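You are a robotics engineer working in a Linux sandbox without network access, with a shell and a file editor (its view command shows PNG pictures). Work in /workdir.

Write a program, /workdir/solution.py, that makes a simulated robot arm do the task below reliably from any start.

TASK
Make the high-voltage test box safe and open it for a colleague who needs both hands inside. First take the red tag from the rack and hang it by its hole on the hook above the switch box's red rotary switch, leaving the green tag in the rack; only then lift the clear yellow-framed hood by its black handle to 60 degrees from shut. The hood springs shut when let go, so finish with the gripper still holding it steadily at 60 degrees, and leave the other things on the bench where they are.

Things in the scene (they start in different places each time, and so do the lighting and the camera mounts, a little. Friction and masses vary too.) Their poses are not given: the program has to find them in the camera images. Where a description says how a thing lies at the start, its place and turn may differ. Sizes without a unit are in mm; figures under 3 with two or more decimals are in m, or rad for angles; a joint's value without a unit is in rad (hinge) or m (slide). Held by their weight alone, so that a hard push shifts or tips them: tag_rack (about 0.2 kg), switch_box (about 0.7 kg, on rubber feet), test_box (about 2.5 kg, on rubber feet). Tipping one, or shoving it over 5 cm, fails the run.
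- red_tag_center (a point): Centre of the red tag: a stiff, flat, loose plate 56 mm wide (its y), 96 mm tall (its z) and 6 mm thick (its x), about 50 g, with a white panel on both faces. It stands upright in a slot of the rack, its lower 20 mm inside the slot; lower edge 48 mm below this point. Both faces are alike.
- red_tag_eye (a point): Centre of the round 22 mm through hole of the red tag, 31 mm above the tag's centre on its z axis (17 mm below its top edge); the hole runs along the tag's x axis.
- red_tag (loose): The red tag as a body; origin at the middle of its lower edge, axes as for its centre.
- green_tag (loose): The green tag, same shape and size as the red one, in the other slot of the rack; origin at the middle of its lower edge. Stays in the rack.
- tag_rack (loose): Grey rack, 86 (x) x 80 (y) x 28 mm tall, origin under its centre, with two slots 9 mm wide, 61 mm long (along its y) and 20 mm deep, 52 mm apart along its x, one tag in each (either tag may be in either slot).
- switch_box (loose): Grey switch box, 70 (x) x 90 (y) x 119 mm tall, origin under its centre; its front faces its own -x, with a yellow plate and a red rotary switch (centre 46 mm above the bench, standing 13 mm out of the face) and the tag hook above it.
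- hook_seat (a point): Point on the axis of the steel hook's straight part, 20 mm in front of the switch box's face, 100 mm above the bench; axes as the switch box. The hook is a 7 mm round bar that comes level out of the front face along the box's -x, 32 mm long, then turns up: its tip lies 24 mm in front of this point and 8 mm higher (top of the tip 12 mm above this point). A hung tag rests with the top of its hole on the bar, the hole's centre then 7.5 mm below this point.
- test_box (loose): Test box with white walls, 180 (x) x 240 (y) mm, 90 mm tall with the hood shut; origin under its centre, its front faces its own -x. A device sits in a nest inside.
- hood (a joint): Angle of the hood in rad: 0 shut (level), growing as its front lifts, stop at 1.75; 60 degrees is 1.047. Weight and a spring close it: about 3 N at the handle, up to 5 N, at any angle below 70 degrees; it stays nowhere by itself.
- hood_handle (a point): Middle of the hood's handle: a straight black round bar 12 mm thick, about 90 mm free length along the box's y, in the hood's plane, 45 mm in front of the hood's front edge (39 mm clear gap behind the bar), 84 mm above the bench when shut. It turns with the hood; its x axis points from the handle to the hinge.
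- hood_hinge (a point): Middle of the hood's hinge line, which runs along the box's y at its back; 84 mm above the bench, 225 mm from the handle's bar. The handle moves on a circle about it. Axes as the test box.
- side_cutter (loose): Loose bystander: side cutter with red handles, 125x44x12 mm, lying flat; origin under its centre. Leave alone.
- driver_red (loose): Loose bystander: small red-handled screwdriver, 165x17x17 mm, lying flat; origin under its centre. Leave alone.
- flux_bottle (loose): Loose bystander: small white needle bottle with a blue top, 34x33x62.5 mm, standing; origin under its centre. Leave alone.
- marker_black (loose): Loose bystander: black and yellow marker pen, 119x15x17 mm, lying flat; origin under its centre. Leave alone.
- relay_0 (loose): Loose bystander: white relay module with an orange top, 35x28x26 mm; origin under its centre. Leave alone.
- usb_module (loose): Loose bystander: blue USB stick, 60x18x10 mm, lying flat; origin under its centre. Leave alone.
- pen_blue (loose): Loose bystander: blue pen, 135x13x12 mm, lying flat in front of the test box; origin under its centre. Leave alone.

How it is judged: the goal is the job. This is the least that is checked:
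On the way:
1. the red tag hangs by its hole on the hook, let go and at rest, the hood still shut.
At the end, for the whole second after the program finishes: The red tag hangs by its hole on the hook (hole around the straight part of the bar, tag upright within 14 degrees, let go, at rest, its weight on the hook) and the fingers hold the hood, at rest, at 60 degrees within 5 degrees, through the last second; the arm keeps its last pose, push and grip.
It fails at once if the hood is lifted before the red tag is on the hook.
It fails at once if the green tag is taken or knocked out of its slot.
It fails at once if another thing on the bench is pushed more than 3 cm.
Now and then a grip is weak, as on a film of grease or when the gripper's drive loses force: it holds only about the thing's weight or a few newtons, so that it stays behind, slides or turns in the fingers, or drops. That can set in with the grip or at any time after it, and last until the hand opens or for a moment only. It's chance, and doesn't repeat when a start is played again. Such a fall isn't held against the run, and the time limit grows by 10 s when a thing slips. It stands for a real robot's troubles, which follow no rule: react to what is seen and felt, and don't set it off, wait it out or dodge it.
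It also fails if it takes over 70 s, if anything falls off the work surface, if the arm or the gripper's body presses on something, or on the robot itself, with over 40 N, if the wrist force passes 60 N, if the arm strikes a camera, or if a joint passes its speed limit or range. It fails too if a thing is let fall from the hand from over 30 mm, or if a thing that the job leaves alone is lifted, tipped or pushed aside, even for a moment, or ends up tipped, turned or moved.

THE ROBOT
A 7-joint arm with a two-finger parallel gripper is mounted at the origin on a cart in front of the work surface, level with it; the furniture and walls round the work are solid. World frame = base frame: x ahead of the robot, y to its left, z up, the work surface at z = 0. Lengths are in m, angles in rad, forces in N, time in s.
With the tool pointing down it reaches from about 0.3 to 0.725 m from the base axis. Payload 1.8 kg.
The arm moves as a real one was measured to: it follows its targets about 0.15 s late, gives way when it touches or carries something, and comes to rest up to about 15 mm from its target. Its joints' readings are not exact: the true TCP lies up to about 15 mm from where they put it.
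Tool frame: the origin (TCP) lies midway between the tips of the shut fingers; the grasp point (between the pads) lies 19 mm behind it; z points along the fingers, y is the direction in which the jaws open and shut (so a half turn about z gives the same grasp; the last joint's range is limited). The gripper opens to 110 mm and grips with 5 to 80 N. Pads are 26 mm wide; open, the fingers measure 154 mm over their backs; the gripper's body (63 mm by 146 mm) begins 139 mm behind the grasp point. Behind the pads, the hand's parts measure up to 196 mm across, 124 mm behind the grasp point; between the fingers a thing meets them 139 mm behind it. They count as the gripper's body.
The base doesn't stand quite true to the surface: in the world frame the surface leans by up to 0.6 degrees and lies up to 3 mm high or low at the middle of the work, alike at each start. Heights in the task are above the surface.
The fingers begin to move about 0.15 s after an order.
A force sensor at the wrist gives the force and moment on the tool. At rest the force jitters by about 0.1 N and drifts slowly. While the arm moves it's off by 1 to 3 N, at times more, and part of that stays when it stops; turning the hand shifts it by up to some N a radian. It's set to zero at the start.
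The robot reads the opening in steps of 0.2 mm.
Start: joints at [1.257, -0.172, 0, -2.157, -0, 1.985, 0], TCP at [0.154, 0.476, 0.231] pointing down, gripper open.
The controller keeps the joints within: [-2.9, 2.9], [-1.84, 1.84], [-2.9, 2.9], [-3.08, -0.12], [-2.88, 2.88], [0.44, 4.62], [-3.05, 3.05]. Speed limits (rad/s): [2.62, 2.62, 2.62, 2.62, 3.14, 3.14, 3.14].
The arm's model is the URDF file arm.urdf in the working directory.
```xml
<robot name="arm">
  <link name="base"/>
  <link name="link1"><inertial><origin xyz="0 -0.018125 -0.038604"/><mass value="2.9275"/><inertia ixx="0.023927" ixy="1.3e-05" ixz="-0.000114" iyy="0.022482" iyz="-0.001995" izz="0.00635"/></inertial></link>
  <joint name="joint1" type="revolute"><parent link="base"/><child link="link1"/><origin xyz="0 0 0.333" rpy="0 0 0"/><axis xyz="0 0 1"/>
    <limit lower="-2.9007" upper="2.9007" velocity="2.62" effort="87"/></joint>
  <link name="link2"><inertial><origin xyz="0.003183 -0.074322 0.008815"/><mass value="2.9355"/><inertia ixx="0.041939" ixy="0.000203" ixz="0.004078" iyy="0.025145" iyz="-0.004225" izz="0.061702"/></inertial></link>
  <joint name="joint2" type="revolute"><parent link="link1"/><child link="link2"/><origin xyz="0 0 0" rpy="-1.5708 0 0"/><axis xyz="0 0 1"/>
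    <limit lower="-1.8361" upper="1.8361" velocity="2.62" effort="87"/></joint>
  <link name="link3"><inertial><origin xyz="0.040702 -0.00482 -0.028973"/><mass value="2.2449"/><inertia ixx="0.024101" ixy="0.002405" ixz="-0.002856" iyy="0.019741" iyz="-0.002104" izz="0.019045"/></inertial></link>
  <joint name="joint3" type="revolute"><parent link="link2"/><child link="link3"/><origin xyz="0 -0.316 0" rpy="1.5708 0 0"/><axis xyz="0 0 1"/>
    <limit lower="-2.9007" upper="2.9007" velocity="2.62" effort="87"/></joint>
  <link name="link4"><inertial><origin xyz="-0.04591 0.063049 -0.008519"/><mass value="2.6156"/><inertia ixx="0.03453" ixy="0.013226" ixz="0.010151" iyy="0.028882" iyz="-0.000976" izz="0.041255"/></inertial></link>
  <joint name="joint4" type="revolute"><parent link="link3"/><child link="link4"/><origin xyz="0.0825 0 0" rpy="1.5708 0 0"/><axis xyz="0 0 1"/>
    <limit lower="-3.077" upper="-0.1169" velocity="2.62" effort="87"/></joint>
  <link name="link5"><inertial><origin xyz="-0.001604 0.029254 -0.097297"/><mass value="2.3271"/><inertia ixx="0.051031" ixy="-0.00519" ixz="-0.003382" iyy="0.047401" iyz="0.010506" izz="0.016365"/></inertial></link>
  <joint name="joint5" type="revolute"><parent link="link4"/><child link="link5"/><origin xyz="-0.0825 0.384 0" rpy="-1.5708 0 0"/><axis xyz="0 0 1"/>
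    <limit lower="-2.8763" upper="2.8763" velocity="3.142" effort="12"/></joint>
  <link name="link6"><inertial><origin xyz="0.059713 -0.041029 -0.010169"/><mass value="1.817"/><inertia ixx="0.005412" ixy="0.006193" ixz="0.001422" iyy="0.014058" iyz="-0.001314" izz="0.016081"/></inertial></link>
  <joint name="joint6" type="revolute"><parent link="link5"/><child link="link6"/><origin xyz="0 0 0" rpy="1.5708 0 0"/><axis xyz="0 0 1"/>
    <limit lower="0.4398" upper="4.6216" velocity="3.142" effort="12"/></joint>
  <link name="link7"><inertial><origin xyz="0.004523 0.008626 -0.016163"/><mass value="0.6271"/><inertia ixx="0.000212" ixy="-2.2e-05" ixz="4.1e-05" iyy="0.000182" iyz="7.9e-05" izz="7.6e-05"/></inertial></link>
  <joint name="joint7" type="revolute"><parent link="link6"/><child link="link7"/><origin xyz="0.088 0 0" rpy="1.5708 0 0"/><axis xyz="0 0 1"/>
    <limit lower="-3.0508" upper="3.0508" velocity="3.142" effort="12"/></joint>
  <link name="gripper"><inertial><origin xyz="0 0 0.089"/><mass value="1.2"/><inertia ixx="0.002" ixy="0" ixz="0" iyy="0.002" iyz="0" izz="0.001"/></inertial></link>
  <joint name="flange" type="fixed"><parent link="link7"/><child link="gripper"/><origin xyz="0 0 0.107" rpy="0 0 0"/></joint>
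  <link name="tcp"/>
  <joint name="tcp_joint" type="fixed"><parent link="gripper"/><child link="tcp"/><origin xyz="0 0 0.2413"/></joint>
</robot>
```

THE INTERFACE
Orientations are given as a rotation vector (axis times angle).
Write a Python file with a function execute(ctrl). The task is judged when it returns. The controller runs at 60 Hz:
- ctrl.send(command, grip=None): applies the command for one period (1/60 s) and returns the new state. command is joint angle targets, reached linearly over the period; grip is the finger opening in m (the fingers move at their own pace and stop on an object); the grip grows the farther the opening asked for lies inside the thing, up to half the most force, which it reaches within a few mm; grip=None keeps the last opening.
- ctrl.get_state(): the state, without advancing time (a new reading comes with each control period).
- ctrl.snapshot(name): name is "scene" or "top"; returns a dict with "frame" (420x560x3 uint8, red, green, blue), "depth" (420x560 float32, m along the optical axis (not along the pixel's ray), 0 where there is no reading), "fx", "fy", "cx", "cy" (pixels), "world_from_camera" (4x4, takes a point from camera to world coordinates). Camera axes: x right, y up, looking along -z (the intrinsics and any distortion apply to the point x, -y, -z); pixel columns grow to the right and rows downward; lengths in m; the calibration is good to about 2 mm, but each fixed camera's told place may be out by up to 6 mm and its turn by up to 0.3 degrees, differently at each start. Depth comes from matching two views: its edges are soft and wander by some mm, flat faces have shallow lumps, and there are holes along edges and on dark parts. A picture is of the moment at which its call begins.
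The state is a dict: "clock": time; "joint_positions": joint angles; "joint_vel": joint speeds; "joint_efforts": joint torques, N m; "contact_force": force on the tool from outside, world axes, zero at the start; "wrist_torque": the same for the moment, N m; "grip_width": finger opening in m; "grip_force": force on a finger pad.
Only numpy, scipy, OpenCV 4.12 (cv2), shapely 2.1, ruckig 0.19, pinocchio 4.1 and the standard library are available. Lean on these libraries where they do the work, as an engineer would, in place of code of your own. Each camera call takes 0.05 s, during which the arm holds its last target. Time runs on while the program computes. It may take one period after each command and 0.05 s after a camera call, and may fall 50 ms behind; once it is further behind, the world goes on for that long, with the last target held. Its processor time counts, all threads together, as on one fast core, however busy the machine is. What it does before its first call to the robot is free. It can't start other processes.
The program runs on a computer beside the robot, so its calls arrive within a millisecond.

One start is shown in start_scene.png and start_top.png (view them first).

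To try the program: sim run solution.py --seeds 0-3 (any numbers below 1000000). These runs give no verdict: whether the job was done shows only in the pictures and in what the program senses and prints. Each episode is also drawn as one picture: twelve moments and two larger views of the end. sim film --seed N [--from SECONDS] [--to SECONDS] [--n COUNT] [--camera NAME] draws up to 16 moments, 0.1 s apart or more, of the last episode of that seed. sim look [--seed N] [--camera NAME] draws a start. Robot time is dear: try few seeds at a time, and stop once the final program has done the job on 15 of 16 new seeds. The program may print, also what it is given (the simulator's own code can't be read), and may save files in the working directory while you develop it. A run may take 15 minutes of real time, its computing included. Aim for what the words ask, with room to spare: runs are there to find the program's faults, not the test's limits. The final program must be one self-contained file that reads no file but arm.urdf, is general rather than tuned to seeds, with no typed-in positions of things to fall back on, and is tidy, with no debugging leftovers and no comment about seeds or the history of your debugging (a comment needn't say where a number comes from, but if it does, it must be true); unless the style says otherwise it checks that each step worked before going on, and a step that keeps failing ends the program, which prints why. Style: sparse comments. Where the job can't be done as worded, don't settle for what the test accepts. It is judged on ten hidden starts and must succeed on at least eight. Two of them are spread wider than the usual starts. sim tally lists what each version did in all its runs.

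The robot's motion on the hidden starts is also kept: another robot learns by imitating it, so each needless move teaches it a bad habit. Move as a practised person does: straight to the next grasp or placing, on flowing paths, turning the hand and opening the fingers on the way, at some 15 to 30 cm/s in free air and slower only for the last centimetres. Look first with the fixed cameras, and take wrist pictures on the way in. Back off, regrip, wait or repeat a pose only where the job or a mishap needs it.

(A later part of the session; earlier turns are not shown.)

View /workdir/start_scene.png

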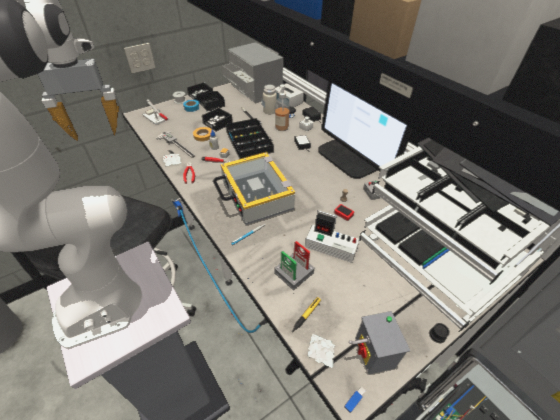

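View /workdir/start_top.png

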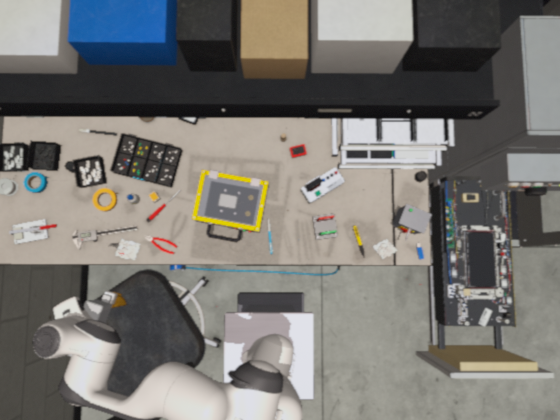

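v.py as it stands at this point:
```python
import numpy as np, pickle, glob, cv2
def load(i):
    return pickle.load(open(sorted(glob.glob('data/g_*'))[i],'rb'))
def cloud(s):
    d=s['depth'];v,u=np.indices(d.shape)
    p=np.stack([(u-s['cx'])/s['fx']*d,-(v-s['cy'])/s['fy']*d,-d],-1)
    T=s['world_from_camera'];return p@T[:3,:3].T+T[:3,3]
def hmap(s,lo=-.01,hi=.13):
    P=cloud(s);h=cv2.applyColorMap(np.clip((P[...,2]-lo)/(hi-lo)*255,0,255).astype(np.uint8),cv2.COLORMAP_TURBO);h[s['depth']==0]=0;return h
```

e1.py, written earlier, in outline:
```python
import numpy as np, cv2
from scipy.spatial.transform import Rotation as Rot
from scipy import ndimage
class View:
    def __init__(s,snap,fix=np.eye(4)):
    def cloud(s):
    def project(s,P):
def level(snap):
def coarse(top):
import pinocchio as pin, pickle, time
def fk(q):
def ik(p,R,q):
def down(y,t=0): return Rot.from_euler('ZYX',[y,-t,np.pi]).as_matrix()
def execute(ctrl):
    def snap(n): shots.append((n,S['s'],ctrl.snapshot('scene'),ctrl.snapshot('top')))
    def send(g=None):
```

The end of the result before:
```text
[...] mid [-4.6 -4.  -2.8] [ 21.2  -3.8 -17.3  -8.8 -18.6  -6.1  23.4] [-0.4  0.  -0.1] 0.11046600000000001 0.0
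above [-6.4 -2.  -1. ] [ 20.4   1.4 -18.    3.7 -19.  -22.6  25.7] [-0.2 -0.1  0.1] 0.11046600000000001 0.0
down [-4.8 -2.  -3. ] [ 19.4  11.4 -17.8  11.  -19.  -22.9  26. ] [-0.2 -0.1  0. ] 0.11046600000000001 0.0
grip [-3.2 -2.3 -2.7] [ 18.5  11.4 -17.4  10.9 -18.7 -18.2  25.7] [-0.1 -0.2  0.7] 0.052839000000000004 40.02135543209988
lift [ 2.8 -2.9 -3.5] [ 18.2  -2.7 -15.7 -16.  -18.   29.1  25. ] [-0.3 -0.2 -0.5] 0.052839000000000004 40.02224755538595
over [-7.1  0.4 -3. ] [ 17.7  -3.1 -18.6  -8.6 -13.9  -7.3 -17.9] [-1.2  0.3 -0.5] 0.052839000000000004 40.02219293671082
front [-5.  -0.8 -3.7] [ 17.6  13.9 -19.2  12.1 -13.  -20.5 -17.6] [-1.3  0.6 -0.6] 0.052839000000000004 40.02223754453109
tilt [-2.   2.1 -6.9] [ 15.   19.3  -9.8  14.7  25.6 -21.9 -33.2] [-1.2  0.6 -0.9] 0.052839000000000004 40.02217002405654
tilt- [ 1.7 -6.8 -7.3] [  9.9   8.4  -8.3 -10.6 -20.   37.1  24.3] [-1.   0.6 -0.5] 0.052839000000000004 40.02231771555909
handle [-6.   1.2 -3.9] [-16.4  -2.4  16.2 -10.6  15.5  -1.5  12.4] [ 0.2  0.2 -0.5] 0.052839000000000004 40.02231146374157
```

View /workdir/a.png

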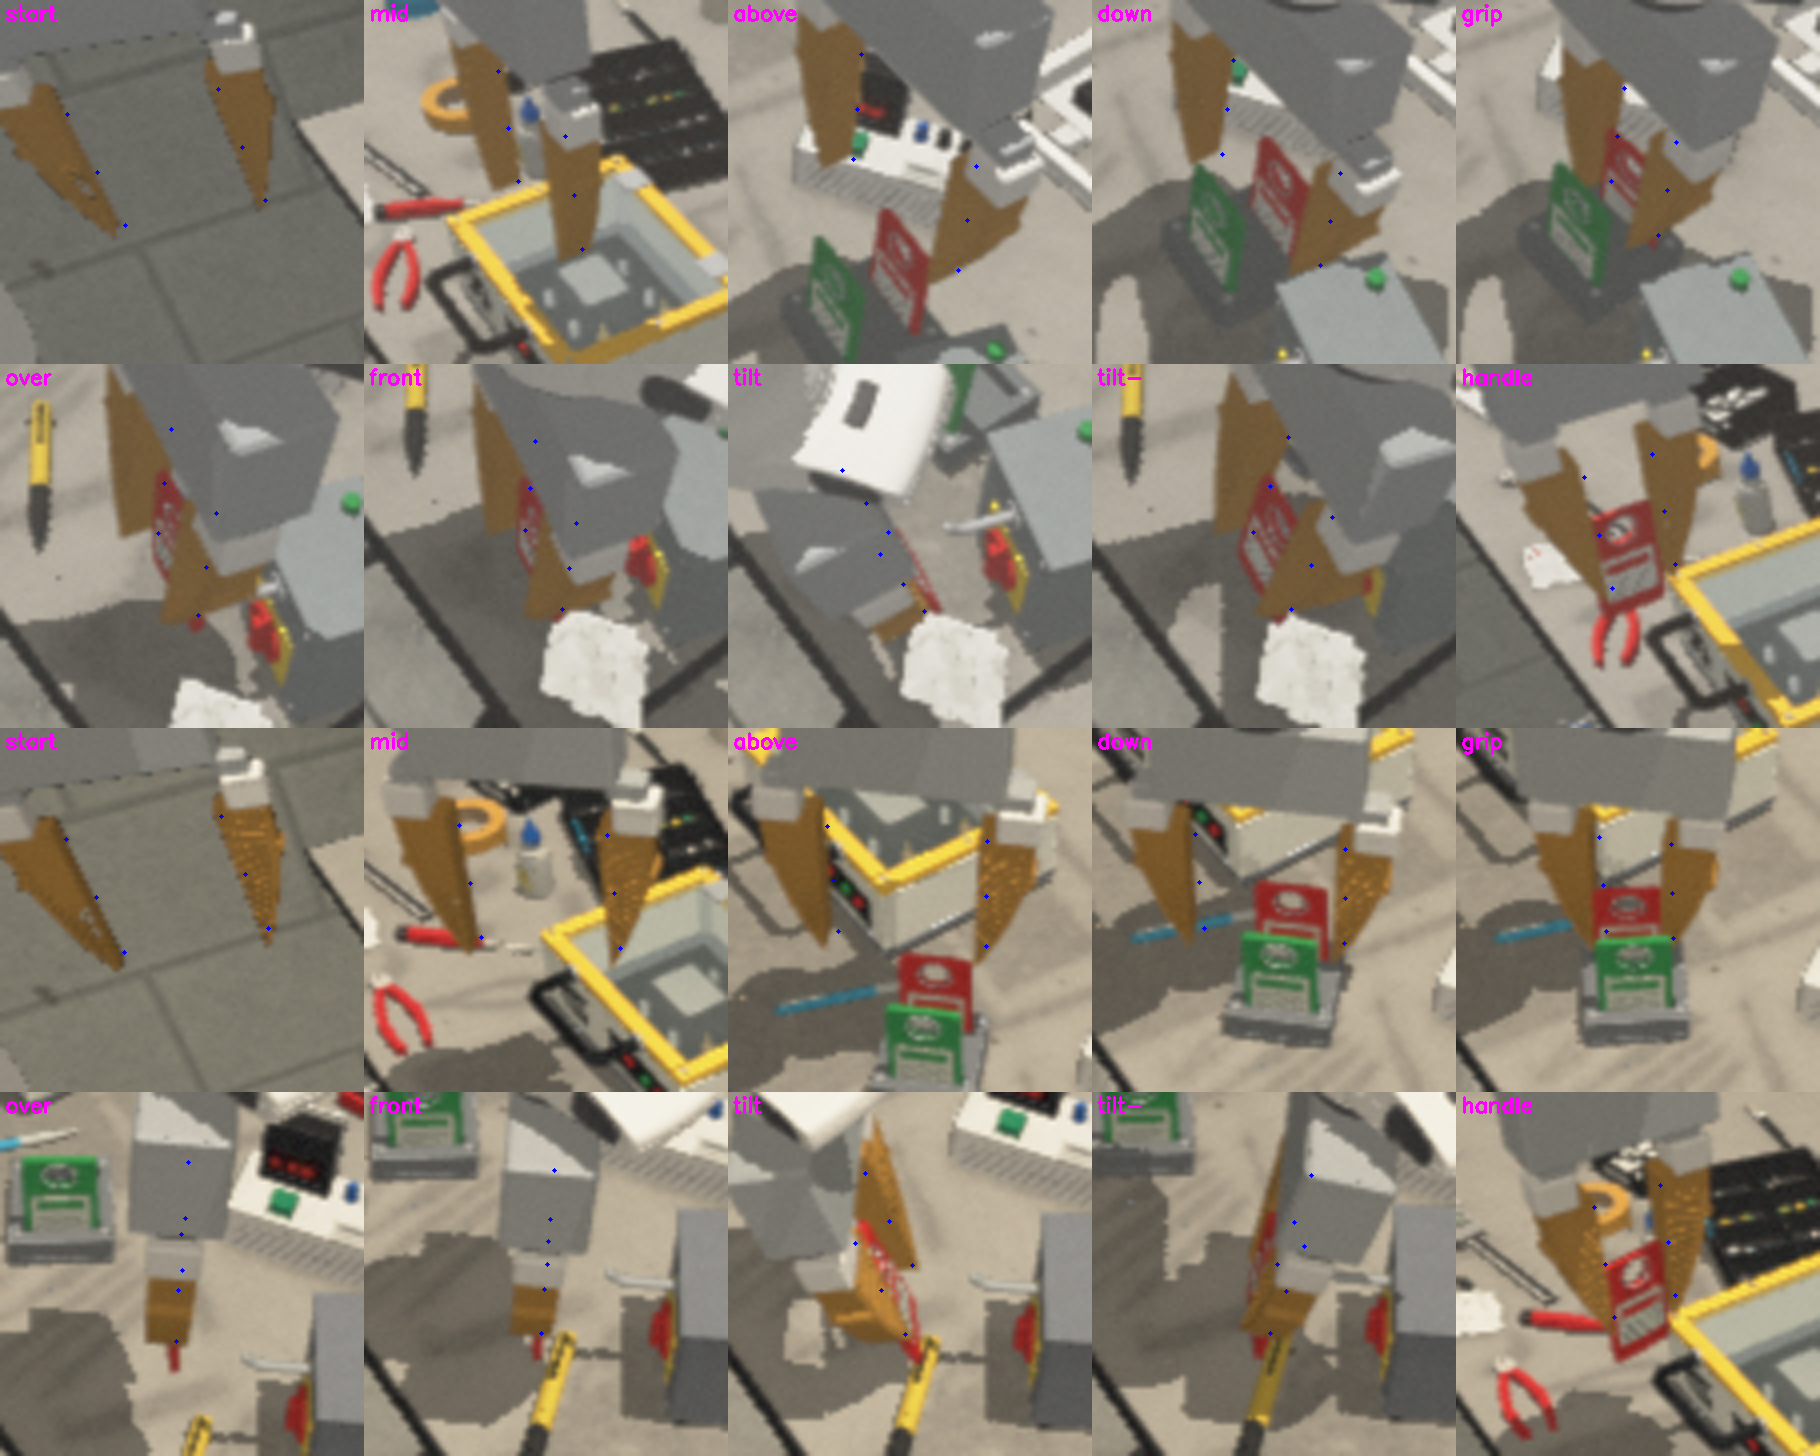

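```bash
cd /workdir; cat > plot.py <<'E'
import numpy as np, cv2
def plot(rows,fn,W=1800,H=220):
    ims=[]
    for name,t,Y in rows:
        Y=np.array(Y).reshape(len(t),-1);t=np.array(t);im=np.full((H,W,3),255,np.uint8);lo,hi=np.nanmin(Y),np.nanmax(Y)+1e-9
        X=(t-t[0])/(t[-1]-t[0])*(W-1);f=lambda y:H-10-(y-lo)/(hi-lo)*(H-20)
        for s in range(int(t[0])+1,int(t[-1])+1):
            x=int((s-t[0])/(t[-1]-t[0])*(W-1));cv2.line(im,(x,0),(x,H),(225,)*3);cv2.putText(im,str(s),(x,H-2),0,.4,(0,0,0))
        cv2.line(im,(0,int(f(0))),(W,int(f(0))),(180,)*3)
        for y,c in zip(Y.T,[(0,0,255),(0,160,0),(255,0,0),(0,0,0),(200,0,200),(0,170,200),(200,200,0)]): cv2.polylines(im,[np.c_[X,f(y)].astype(np.int32)],False,c,1,cv2.LINE_AA)
        cv2.putText(im,'%s [%.3g, %.3g]'%(name,lo,hi),(5,15),0,.55,(0,0,0));im[-1]=0;ims.append(im)
    cv2.imwrite(fn,np.vstack(ims))
E
python - <<'E'
from v import *
from e1 import *
from plot import plot
np.set_printoptions(precision=2,suppress=True,linewidth=200)
for f in sorted(glob.glob('data/e1_*')):
    o,log,shots=pickle.load(open(f,'rb'))
    qd=np.array([l[0] for l in log]);G=lambda k:np.array([l[1][k] for l in log])
    q,v,tau,t=G('joint_positions'),G('joint_vel'),G('joint_efforts'),G('clock')
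    g=np.array([pin.computeGeneralizedGravity(model,data,x).copy() for x in q])
    Js=np.array([pin.computeFrameJacobian(model,data,x,model.getFrameId('gripper'),pin.LOCAL_WORLD_ALIGNED) for x in q])
    for d in (0,1,2,3,4):
        e=np.roll(qd,d,0)-q
        cols=[]
        for x in (e,-v):
            for j in range(7): c=np.zeros_like(e);c[:,j]=x[:,j];cols.append(c)
            for sl in (slice(0,3),slice(3,6)): cols.append(np.einsum('nai,naj,nj->ni',Js[:,sl],Js[:,sl],x))
        for j in range(7): c=np.zeros_like(e);c[:,j]=1;cols.append(c)
        A=np.stack([c[10:].ravel() for c in cols],1);b=(tau-g)[10:].ravel();c=np.linalg.lstsq(A,b,rcond=None)[0];print(d,c,(A@c-b).std())
pe=np.array([fk(a)[:3,3]-fk(b)[:3,3] for a,b in zip(q,qd)])
plot([('qerr',t,q-qd),('v',t,v),('tau-g',t,tau-g),('perr',t,pe),('F',t,G('contact_force')),('M',t,G('wrist_torque')),('w',t,np.c_[G('grip_width'),G('grip_force')/400])],'a.png')
# hand cloud
ims=[]
for f in sorted(glob.glob('data/e1_*')):
  o,log,shots=pickle.load(open(f,'rb'))
  for ax in (0,1):
    im=np.full((800,450*(1+ax)//1,3),255,np.uint8)
    for n,s,sc,tp in shots[4:]:
        T=fk(s['joint_positions']);vw=View(sc);P=(vw.cloud()-T[:3,3])@T[:3,:3]
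        gd=np.hypot(*np.gradient(vw.depth));m=(abs(P[...,0])<.07)&(abs(P[...,1])<.13)&(P[...,2]>-.26)&(P[...,2]<.03)&(gd<.008)
        if n in('grip','front','tilt','tilt-'): m&=P[...,2]<-.08
        for p,c in zip(P[m],vw.rgb[m]): cv2.circle(im,(int(im.shape[1]/2+p[ax]*2500),int(700+p[2]*2500)),1,c[::-1].tolist(),-1)
    for k in range(-13,14): cv2.line(im,(im.shape[1]//2+k*50,0),(im.shape[1]//2+k*50,800),(255,200,200) if k else (255,0,0));cv2.line(im,(0,700-abs(k)*50),(900,700-abs(k)*50),(255,200,200))
    ims.append(im)
cv2.imwrite('b.png',np.vstack([np.hstack(ims[:2]),np.hstack(ims[2:])]))
E
```

View /workdir/a.png

View /workdir/b.png

View /workdir/pics/film_22_0.png

```text
0 [ 29.1   27.61  52.72  14.64  22.7   17.79   9.27 358.03   7.18   6.01   5.01   7.85   3.14   3.17   1.93   1.26  37.05   1.64  -0.13  -0.64  -0.06   0.33   0.13   0.1   -0.1 ] 0.3238692192529721
1 [ 33.36  27.76  52.88  17.61  26.65  19.46   9.79 427.32   9.44   6.15   5.21   7.52   3.8    3.5    2.04   1.27  39.13   1.93  -0.1   -0.49  -0.07   0.25   0.09   0.07  -0.09] 0.26945262181361973
2 [ 36.91  27.56  52.74  20.78  30.3   20.99  10.04 510.85  11.82   6.05   5.43   6.98   4.45   3.66   2.07   1.22  40.47   2.14  -0.08  -0.32  -0.08   0.15   0.05   0.03  -0.07] 0.20648119969714418
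3 [ 39.34  27.34  52.23  23.85  33.01  22.32   9.94 606.28  14.13   5.67   5.73   6.18   5.02   3.57   2.     1.11  40.24   2.26  -0.06  -0.13  -0.08   0.05   0.02  -0.01  -0.07] 0.13777400724106778
4 [ 40.44  27.72  51.33  26.38  34.34  23.38   9.5  706.72  16.11   5.06   6.16   5.08   5.42   3.21   1.83   0.94  37.4    2.24  -0.05   0.07  -0.08  -0.06   0.01  -0.04  -0.06] 0.0795715843708681
0 [ 37.07  24.    43.1   16.49  31.48  18.59   9.52 378.27   5.62   6.99   3.81   5.56   3.72   4.66   2.16   1.29  40.6    1.36  -0.12  -0.5   -0.06   0.33   0.05   0.14  -0.08] 0.2990509046414358
1 [ 39.42  24.51  44.39  19.18  33.36  20.86  10.21 446.85   7.63   6.77   4.2    5.7    4.3    4.59   2.33   1.31  42.15   1.63  -0.1   -0.38  -0.07   0.25   0.03   0.1   -0.07] 0.24773764671663745
2 [ 40.97  25.18  45.74  21.9   34.69  22.87  10.69 527.21   9.82   6.35   4.7    5.64   4.83   4.34   2.38   1.27  42.71   1.85  -0.09  -0.24  -0.09   0.15   0.02   0.06  -0.07] 0.18946825861372715
3 [ 41.63  26.43  47.    24.33  35.41  24.4   10.88 617.02  11.94   5.76   5.37   5.31   5.25   3.94   2.28   1.17  41.57   1.99  -0.1   -0.09  -0.11   0.05   0.     0.01  -0.06] 0.12663485157075982
4 [ 41.41  28.8   47.98  26.07  35.61  25.34  10.73 710.61  13.7    5.03   6.23   4.64   5.48   3.41   2.02   1.02  37.94   2.    -0.11   0.08  -0.13  -0.05  -0.    -0.03  -0.06] 0.07150093872592847
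```

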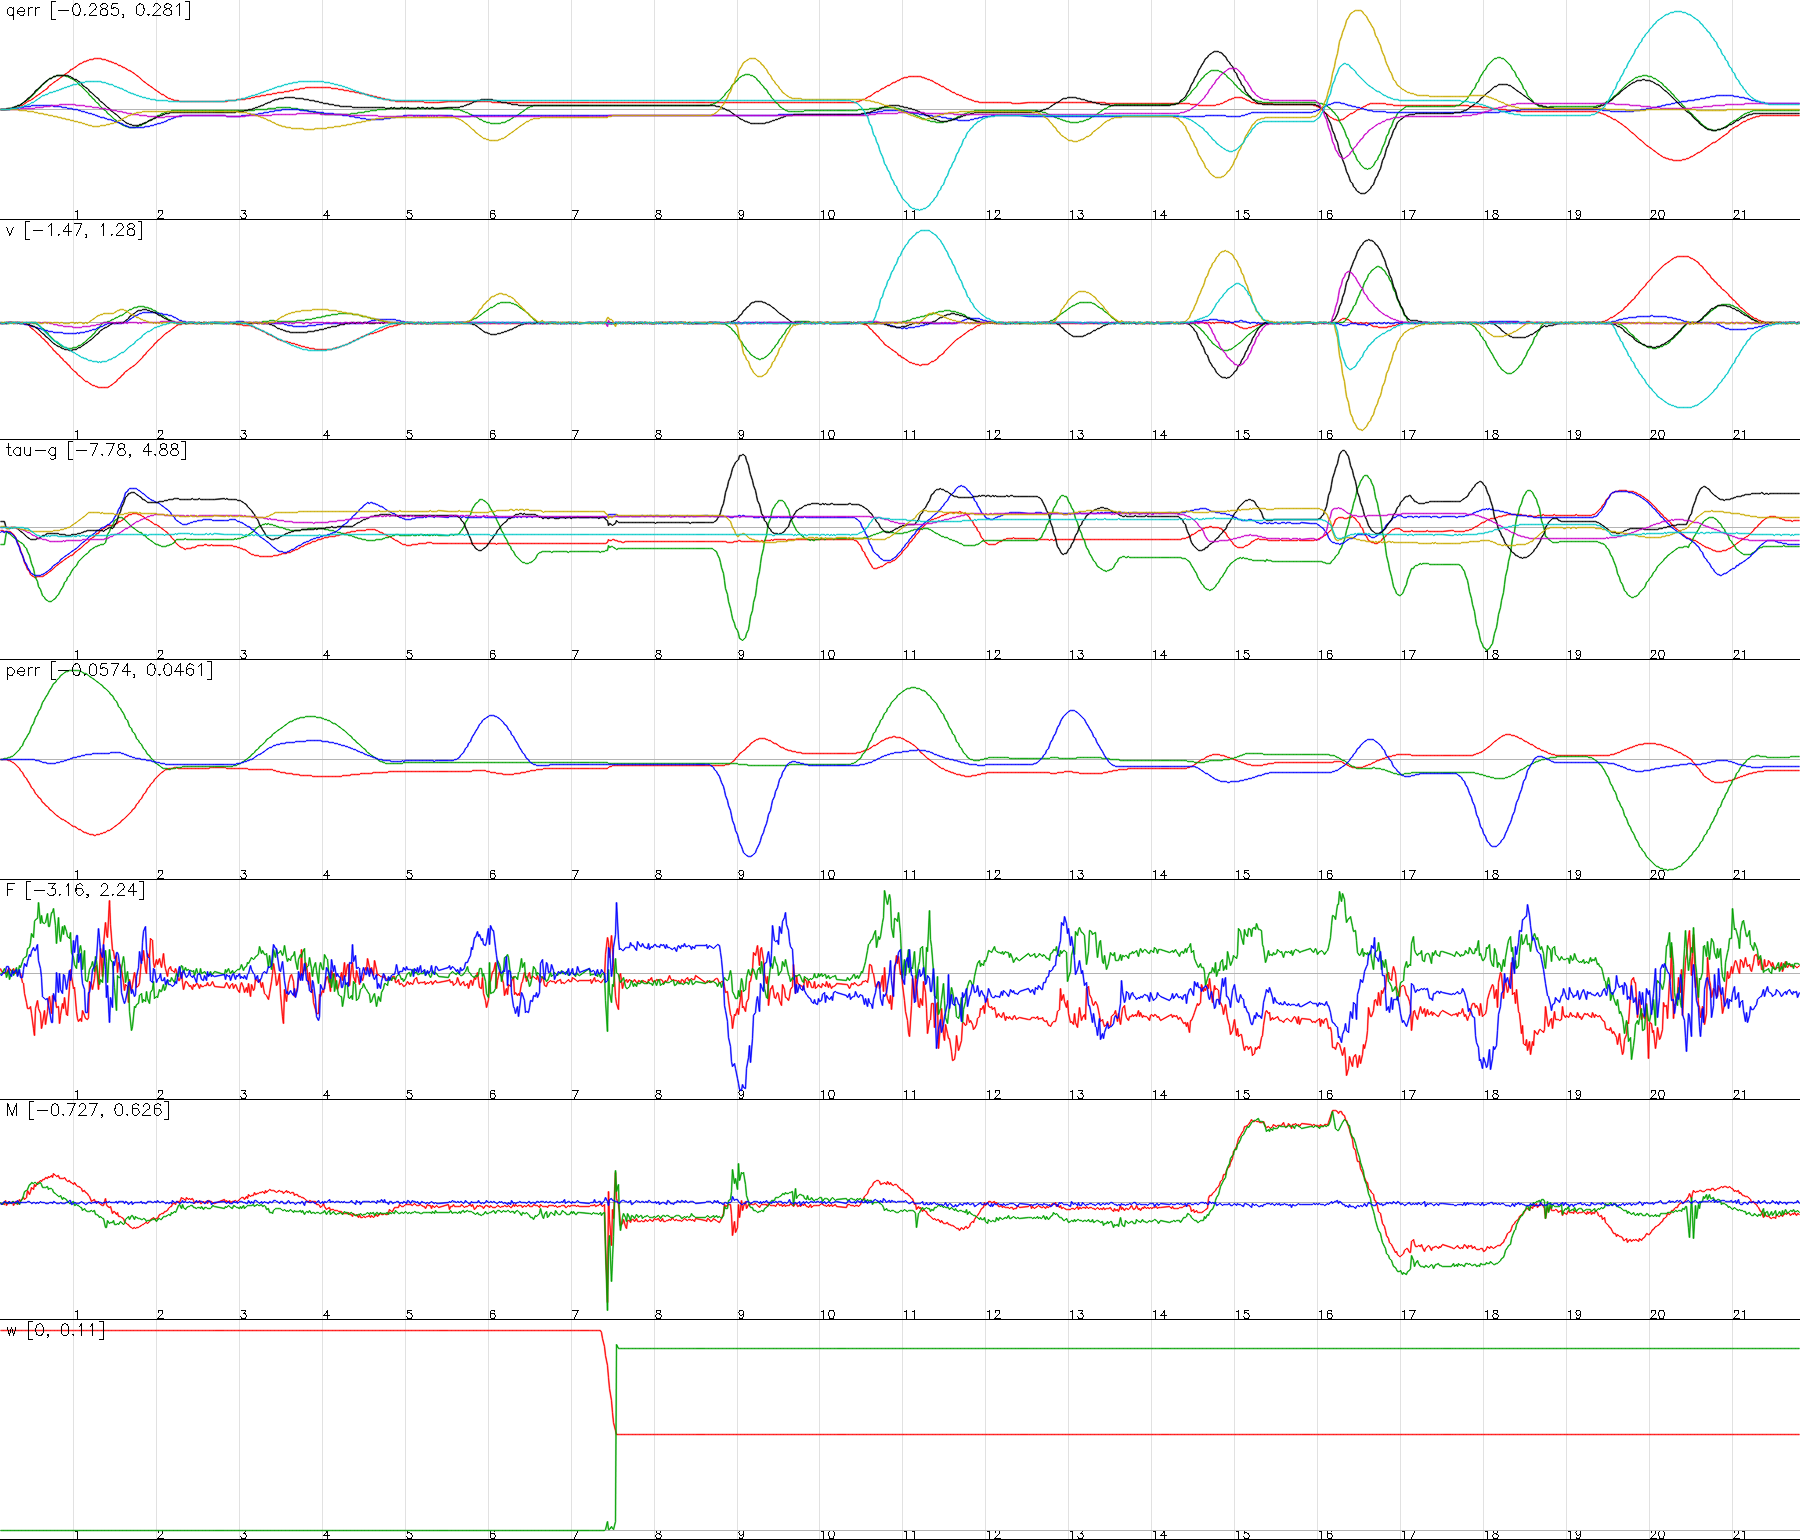

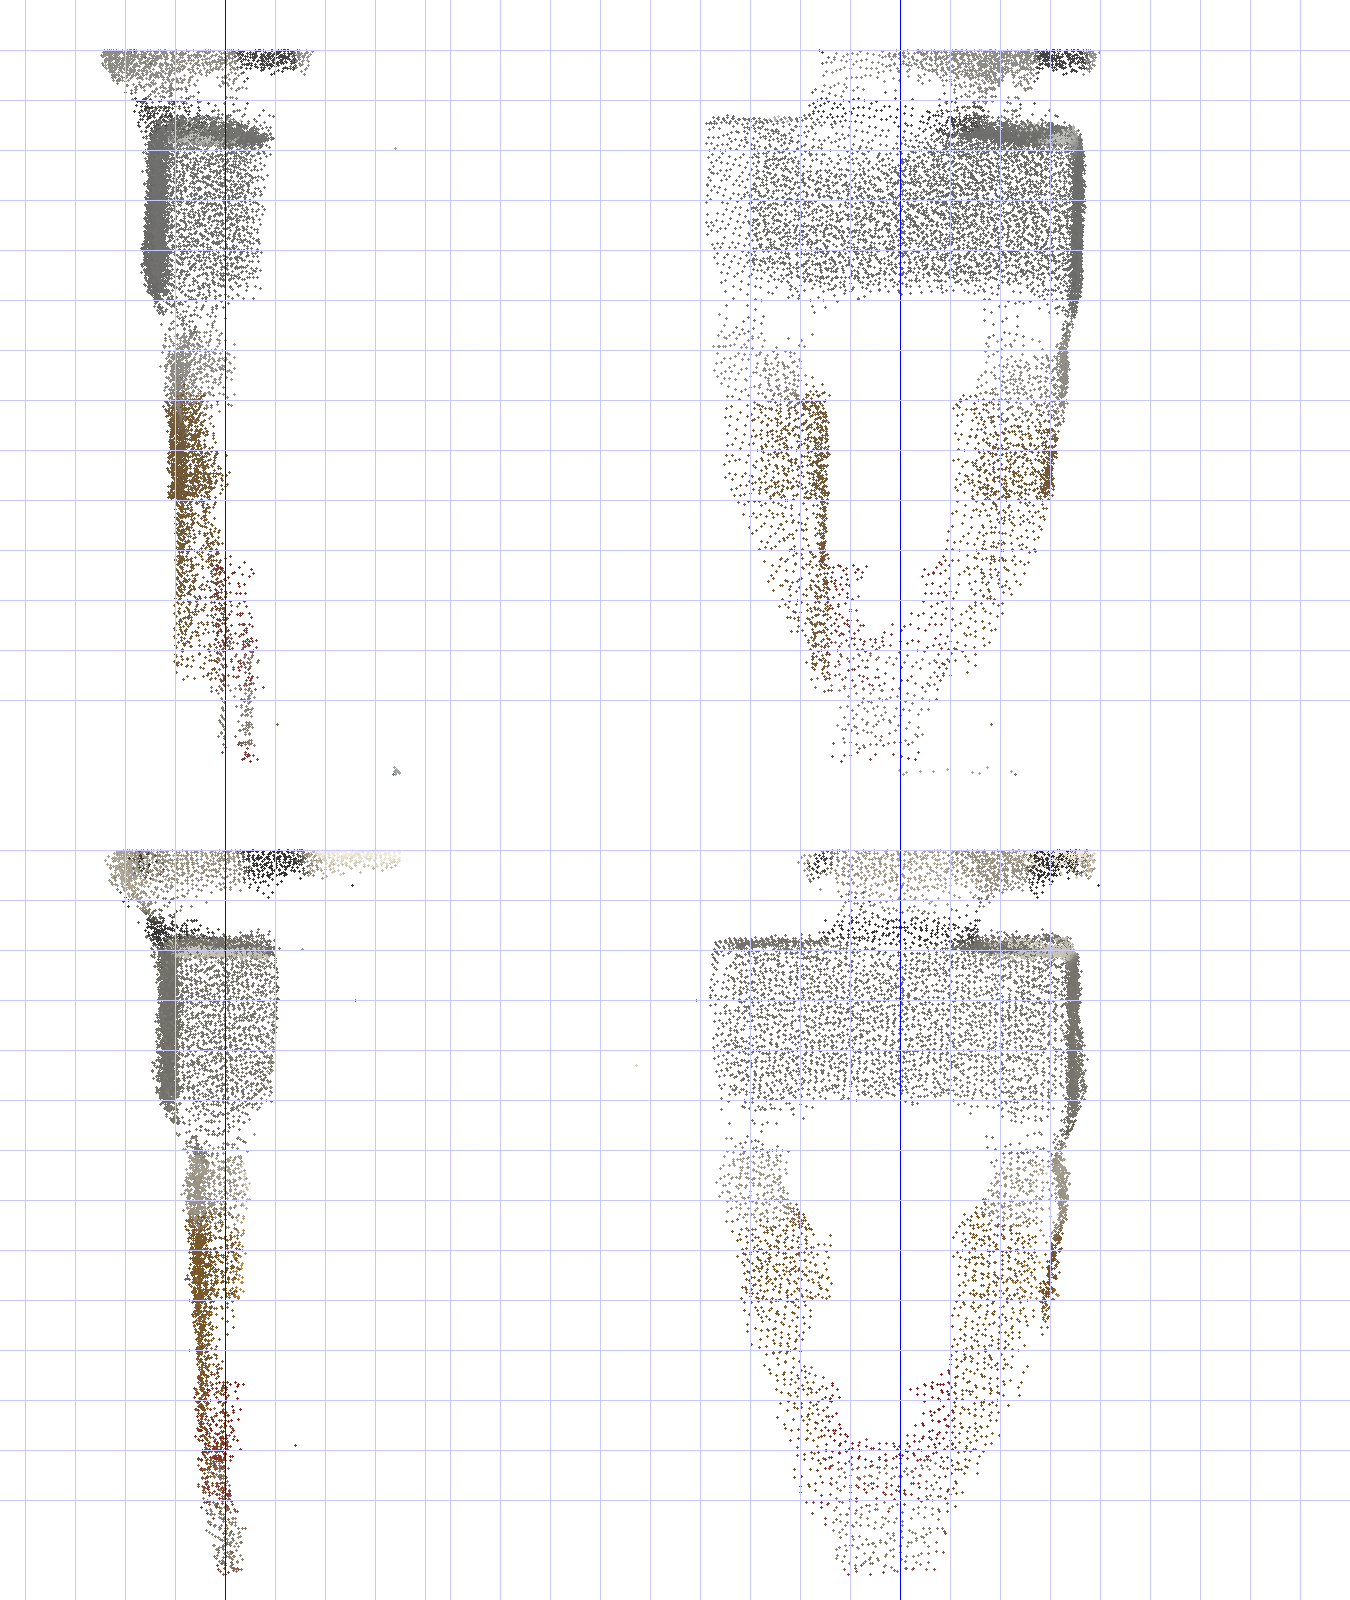

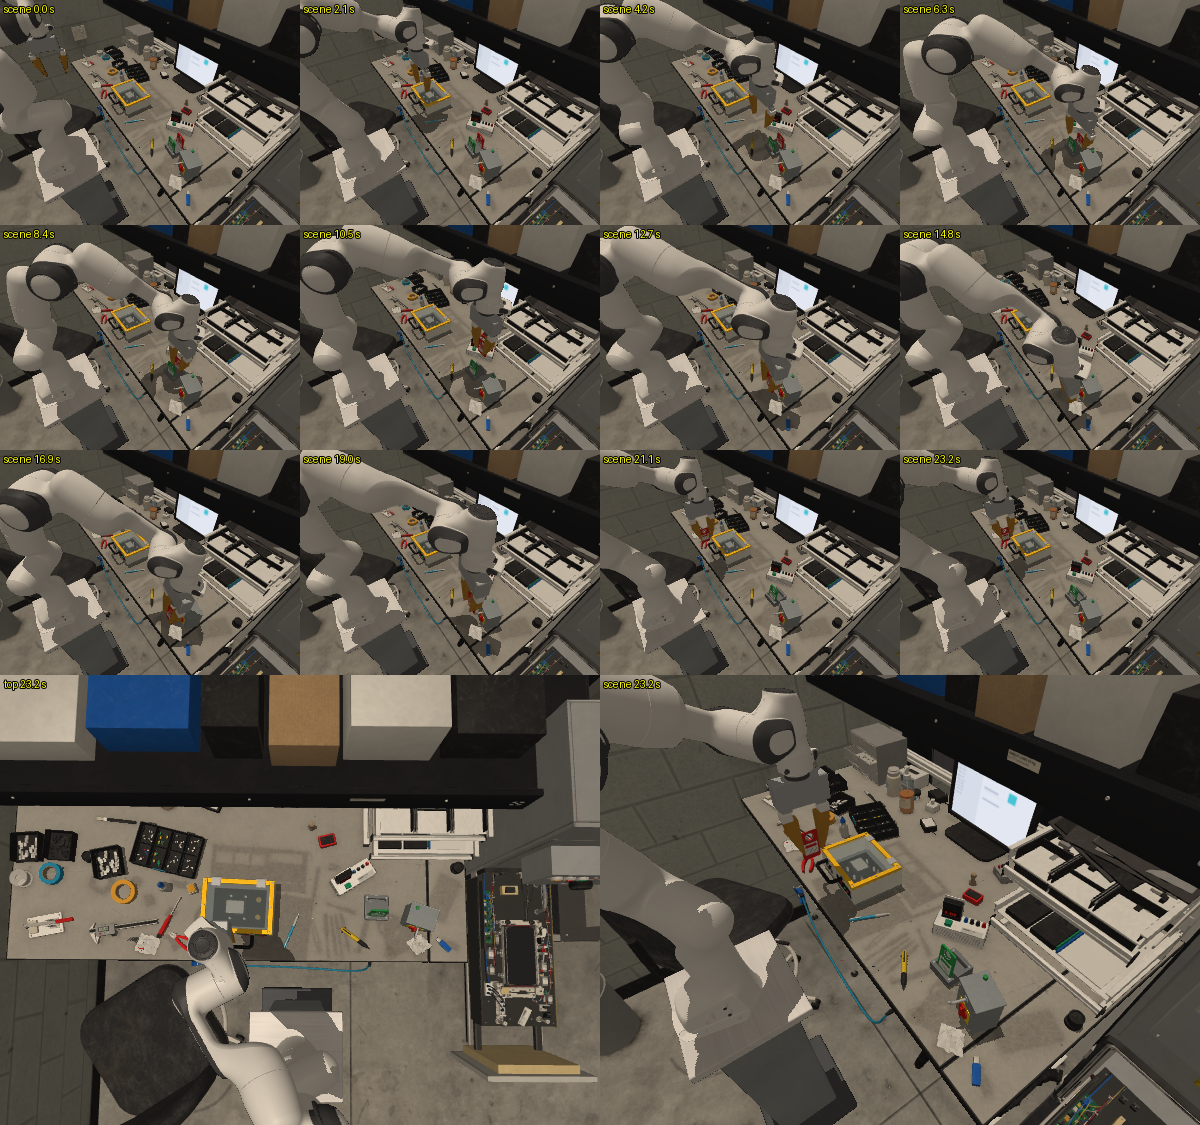

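```bash
cd /workdir; python - <<'E'
from v import *
from e1 import *
from scipy.ndimage import gaussian_filter1d as gf
np.set_printoptions(precision=2,suppress=True,linewidth=200)
for f in sorted(glob.glob('data/e1_*')):
    o,log,shots=pickle.load(open(f,'rb'))
    qd=np.array([l[0] for l in log]);G=lambda k:np.array([l[1][k] for l in log])
    q,v,tau,t=G('joint_positions'),G('joint_vel'),G('joint_efforts'),G('clock')
    print(np.unique(np.diff(t).round(3),return_counts=True))
    g=np.array([pin.computeGeneralizedGravity(model,data,x).copy() for x in q])
    Js=np.array([pin.computeFrameJacobian(model,data,x,model.getFrameId('gripper'),pin.LOCAL_WORLD_ALIGNED) for x in q])
    for d in (4,5,6):
        e=np.roll(qd,d,0)-q
        cols=[]
        for x in (e,-v):
            for j in range(7): c=np.zeros_like(e);c[:,j]=x[:,j];cols.append(c)
            for sl in (slice(0,3),slice(3,6)): cols.append(np.einsum('nai,naj,nj->ni',Js[:,sl],Js[:,sl],x))
        for j in range(7): c=np.zeros_like(e);c[:,j]=1;cols.append(c)
        A=np.stack([c[10:].ravel() for c in cols],1);b=(tau-g)[10:].ravel();c=np.linalg.lstsq(A,b,rcond=None)[0];print(d,c,(A@c-b).std())
    a=gf(v,1.5,axis=0,order=1)*60
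    r=tau-np.array([pin.rnea(model,data,*x).copy() for x in zip(q,v,a)])
    for j in range(7):
        m=abs(v[:,j])>.015;A=np.c_[np.sign(v[m,j]),v[m,j],a[m,j],np.ones(m.sum())];c=np.linalg.lstsq(A,r[m,j],rcond=None)[0];print(j,c,(A@c-r[m,j]).std().round(2))
    w=G('grip_width');i=np.argmax(w<.11);print(w[i-2:i+14]*1000,G('grip_force')[i-2:i+14])
o,log,shots=pickle.load(open(sorted(glob.glob('data/e1_*'))[1],'rb'));r=[]
for k in (2,4,7,10):
    n,s,sc,tp=shots[k];T=fk(s['joint_positions']);v=View(sc);c=v.project(T[:3,3]+[0,0,.11]).round()
    r.append(cv2.resize(cv2.getRectSubPix(v.rgb,(111,141),tuple(c))[...,::-1],None,fx=4,fy=4,interpolation=cv2.INTER_CUBIC))
o,log,shots=pickle.load(open(sorted(glob.glob('data/e1_*'))[0],'rb'))
for k in (1,2,7,10):
    n,s,sc,tp=shots[k];T=fk(s['joint_positions']);v=View(sc);c=v.project(T[:3,3]+[0,0,.11]).round()
    r.append(cv2.resize(cv2.getRectSubPix(v.rgb,(111,141),tuple(c))[...,::-1],None,fx=4,fy=4,interpolation=cv2.INTER_CUBIC))
cv2.imwrite('a.png',np.vstack([np.hstack(r[:4]),np.hstack(r[4:])]))
E
```

View /workdir/a.png

```text
(array([0.02, 0.12]), array([1238,    9]))
4 [ 40.44  27.72  51.33  26.38  34.34  23.38   9.5  706.72  16.11   5.06   6.16   5.08   5.42   3.21   1.83   0.94  37.4    2.24  -0.05   0.07  -0.08  -0.06   0.01  -0.04  -0.06] 0.0795715843708681
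5 [ 40.3   29.34  50.06  27.88  34.3   24.18   8.83 800.93  17.52   4.28   6.73   3.73   5.55   2.65   1.56   0.75  31.14   2.09  -0.06   0.26  -0.07  -0.16   0.    -0.07  -0.06] 0.09372896383848678
6 [ 39.34  32.38  48.41  28.04  33.35  24.74   8.12 876.22  18.17   3.43   7.3    2.27   5.38   1.99   1.21   0.56  21.3    1.81  -0.06   0.42  -0.06  -0.23   0.01  -0.09  -0.07] 0.16775609699022925
0 [ 0.74 -0.41  0.12 -0.07] 0.25
1 [ 1.33 -0.32  0.37 -1.69] 0.23
2 [ 0.66  0.33  0.39 -0.  ] 0.34
3 [ 0.99 -0.29  0.08  0.94] 0.16
4 [ 0.76 -0.03  0.04 -0.03] 0.15
5 [0.87 0.02 0.03 0.09] 0.11
6 [ 0.47  0.01  0.04 -0.01] 0.04
[110.47 110.47 108.93 105.68 101.4   96.27  90.63  84.47  78.15  71.65  64.98  59.17  54.89  53.52  53.52  53.52] [ 0.    0.    0.    0.    0.    0.    0.    0.    1.4   1.55  0.28  0.    4.29 40.01 40.   40.  ]
(array([0.02, 0.12]), array([1238,    9]))
4 [ 41.41  28.8   47.98  26.07  35.61  25.34  10.73 710.61  13.7    5.03   6.23   4.64   5.48   3.41   2.02   1.02  37.94   2.    -0.11   0.08  -0.13  -0.05  -0.    -0.03  -0.06] 0.07150093872592847
5 [ 40.53  32.69  48.46  26.74  35.46  25.75  10.31 799.26  14.83   4.22   7.22   3.67   5.48   2.82   1.64   0.83  31.21   1.87  -0.13   0.24  -0.15  -0.15  -0.01  -0.05  -0.06] 0.07614595638469067
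6 [ 39.33  38.01  48.27  26.16  35.12  25.83   9.77 873.21  15.19   3.39   8.17   2.5    5.23   2.2    1.19   0.63  21.28   1.63  -0.15   0.38  -0.16  -0.22  -0.01  -0.07  -0.06] 0.13819932607956725
0 [ 0.8  -0.55  0.14 -0.23] 0.17
1 [ 1.14 -0.05  0.32 -1.53] 0.13
2 [ 0.77 -1.14  0.45 -0.1 ] 0.27
3 [ 1.02 -0.23  0.1   0.92] 0.15
4 [0.75 0.02 0.03 0.03] 0.17
5 [ 0.92 -0.03  0.01  0.06] 0.14
6 [ 0.52 -0.11  0.03 -0.  ] 0.03
[110.47 110.47 108.93 105.68 101.4   96.27  90.63  84.47  78.15  71.65  64.98  59.17  54.89  52.84  52.84  52.84] [ 0.    0.    0.    0.    0.    0.2   1.84  0.19  0.13  0.76  0.36  0.06  1.78 41.02 40.02 40.02]
```

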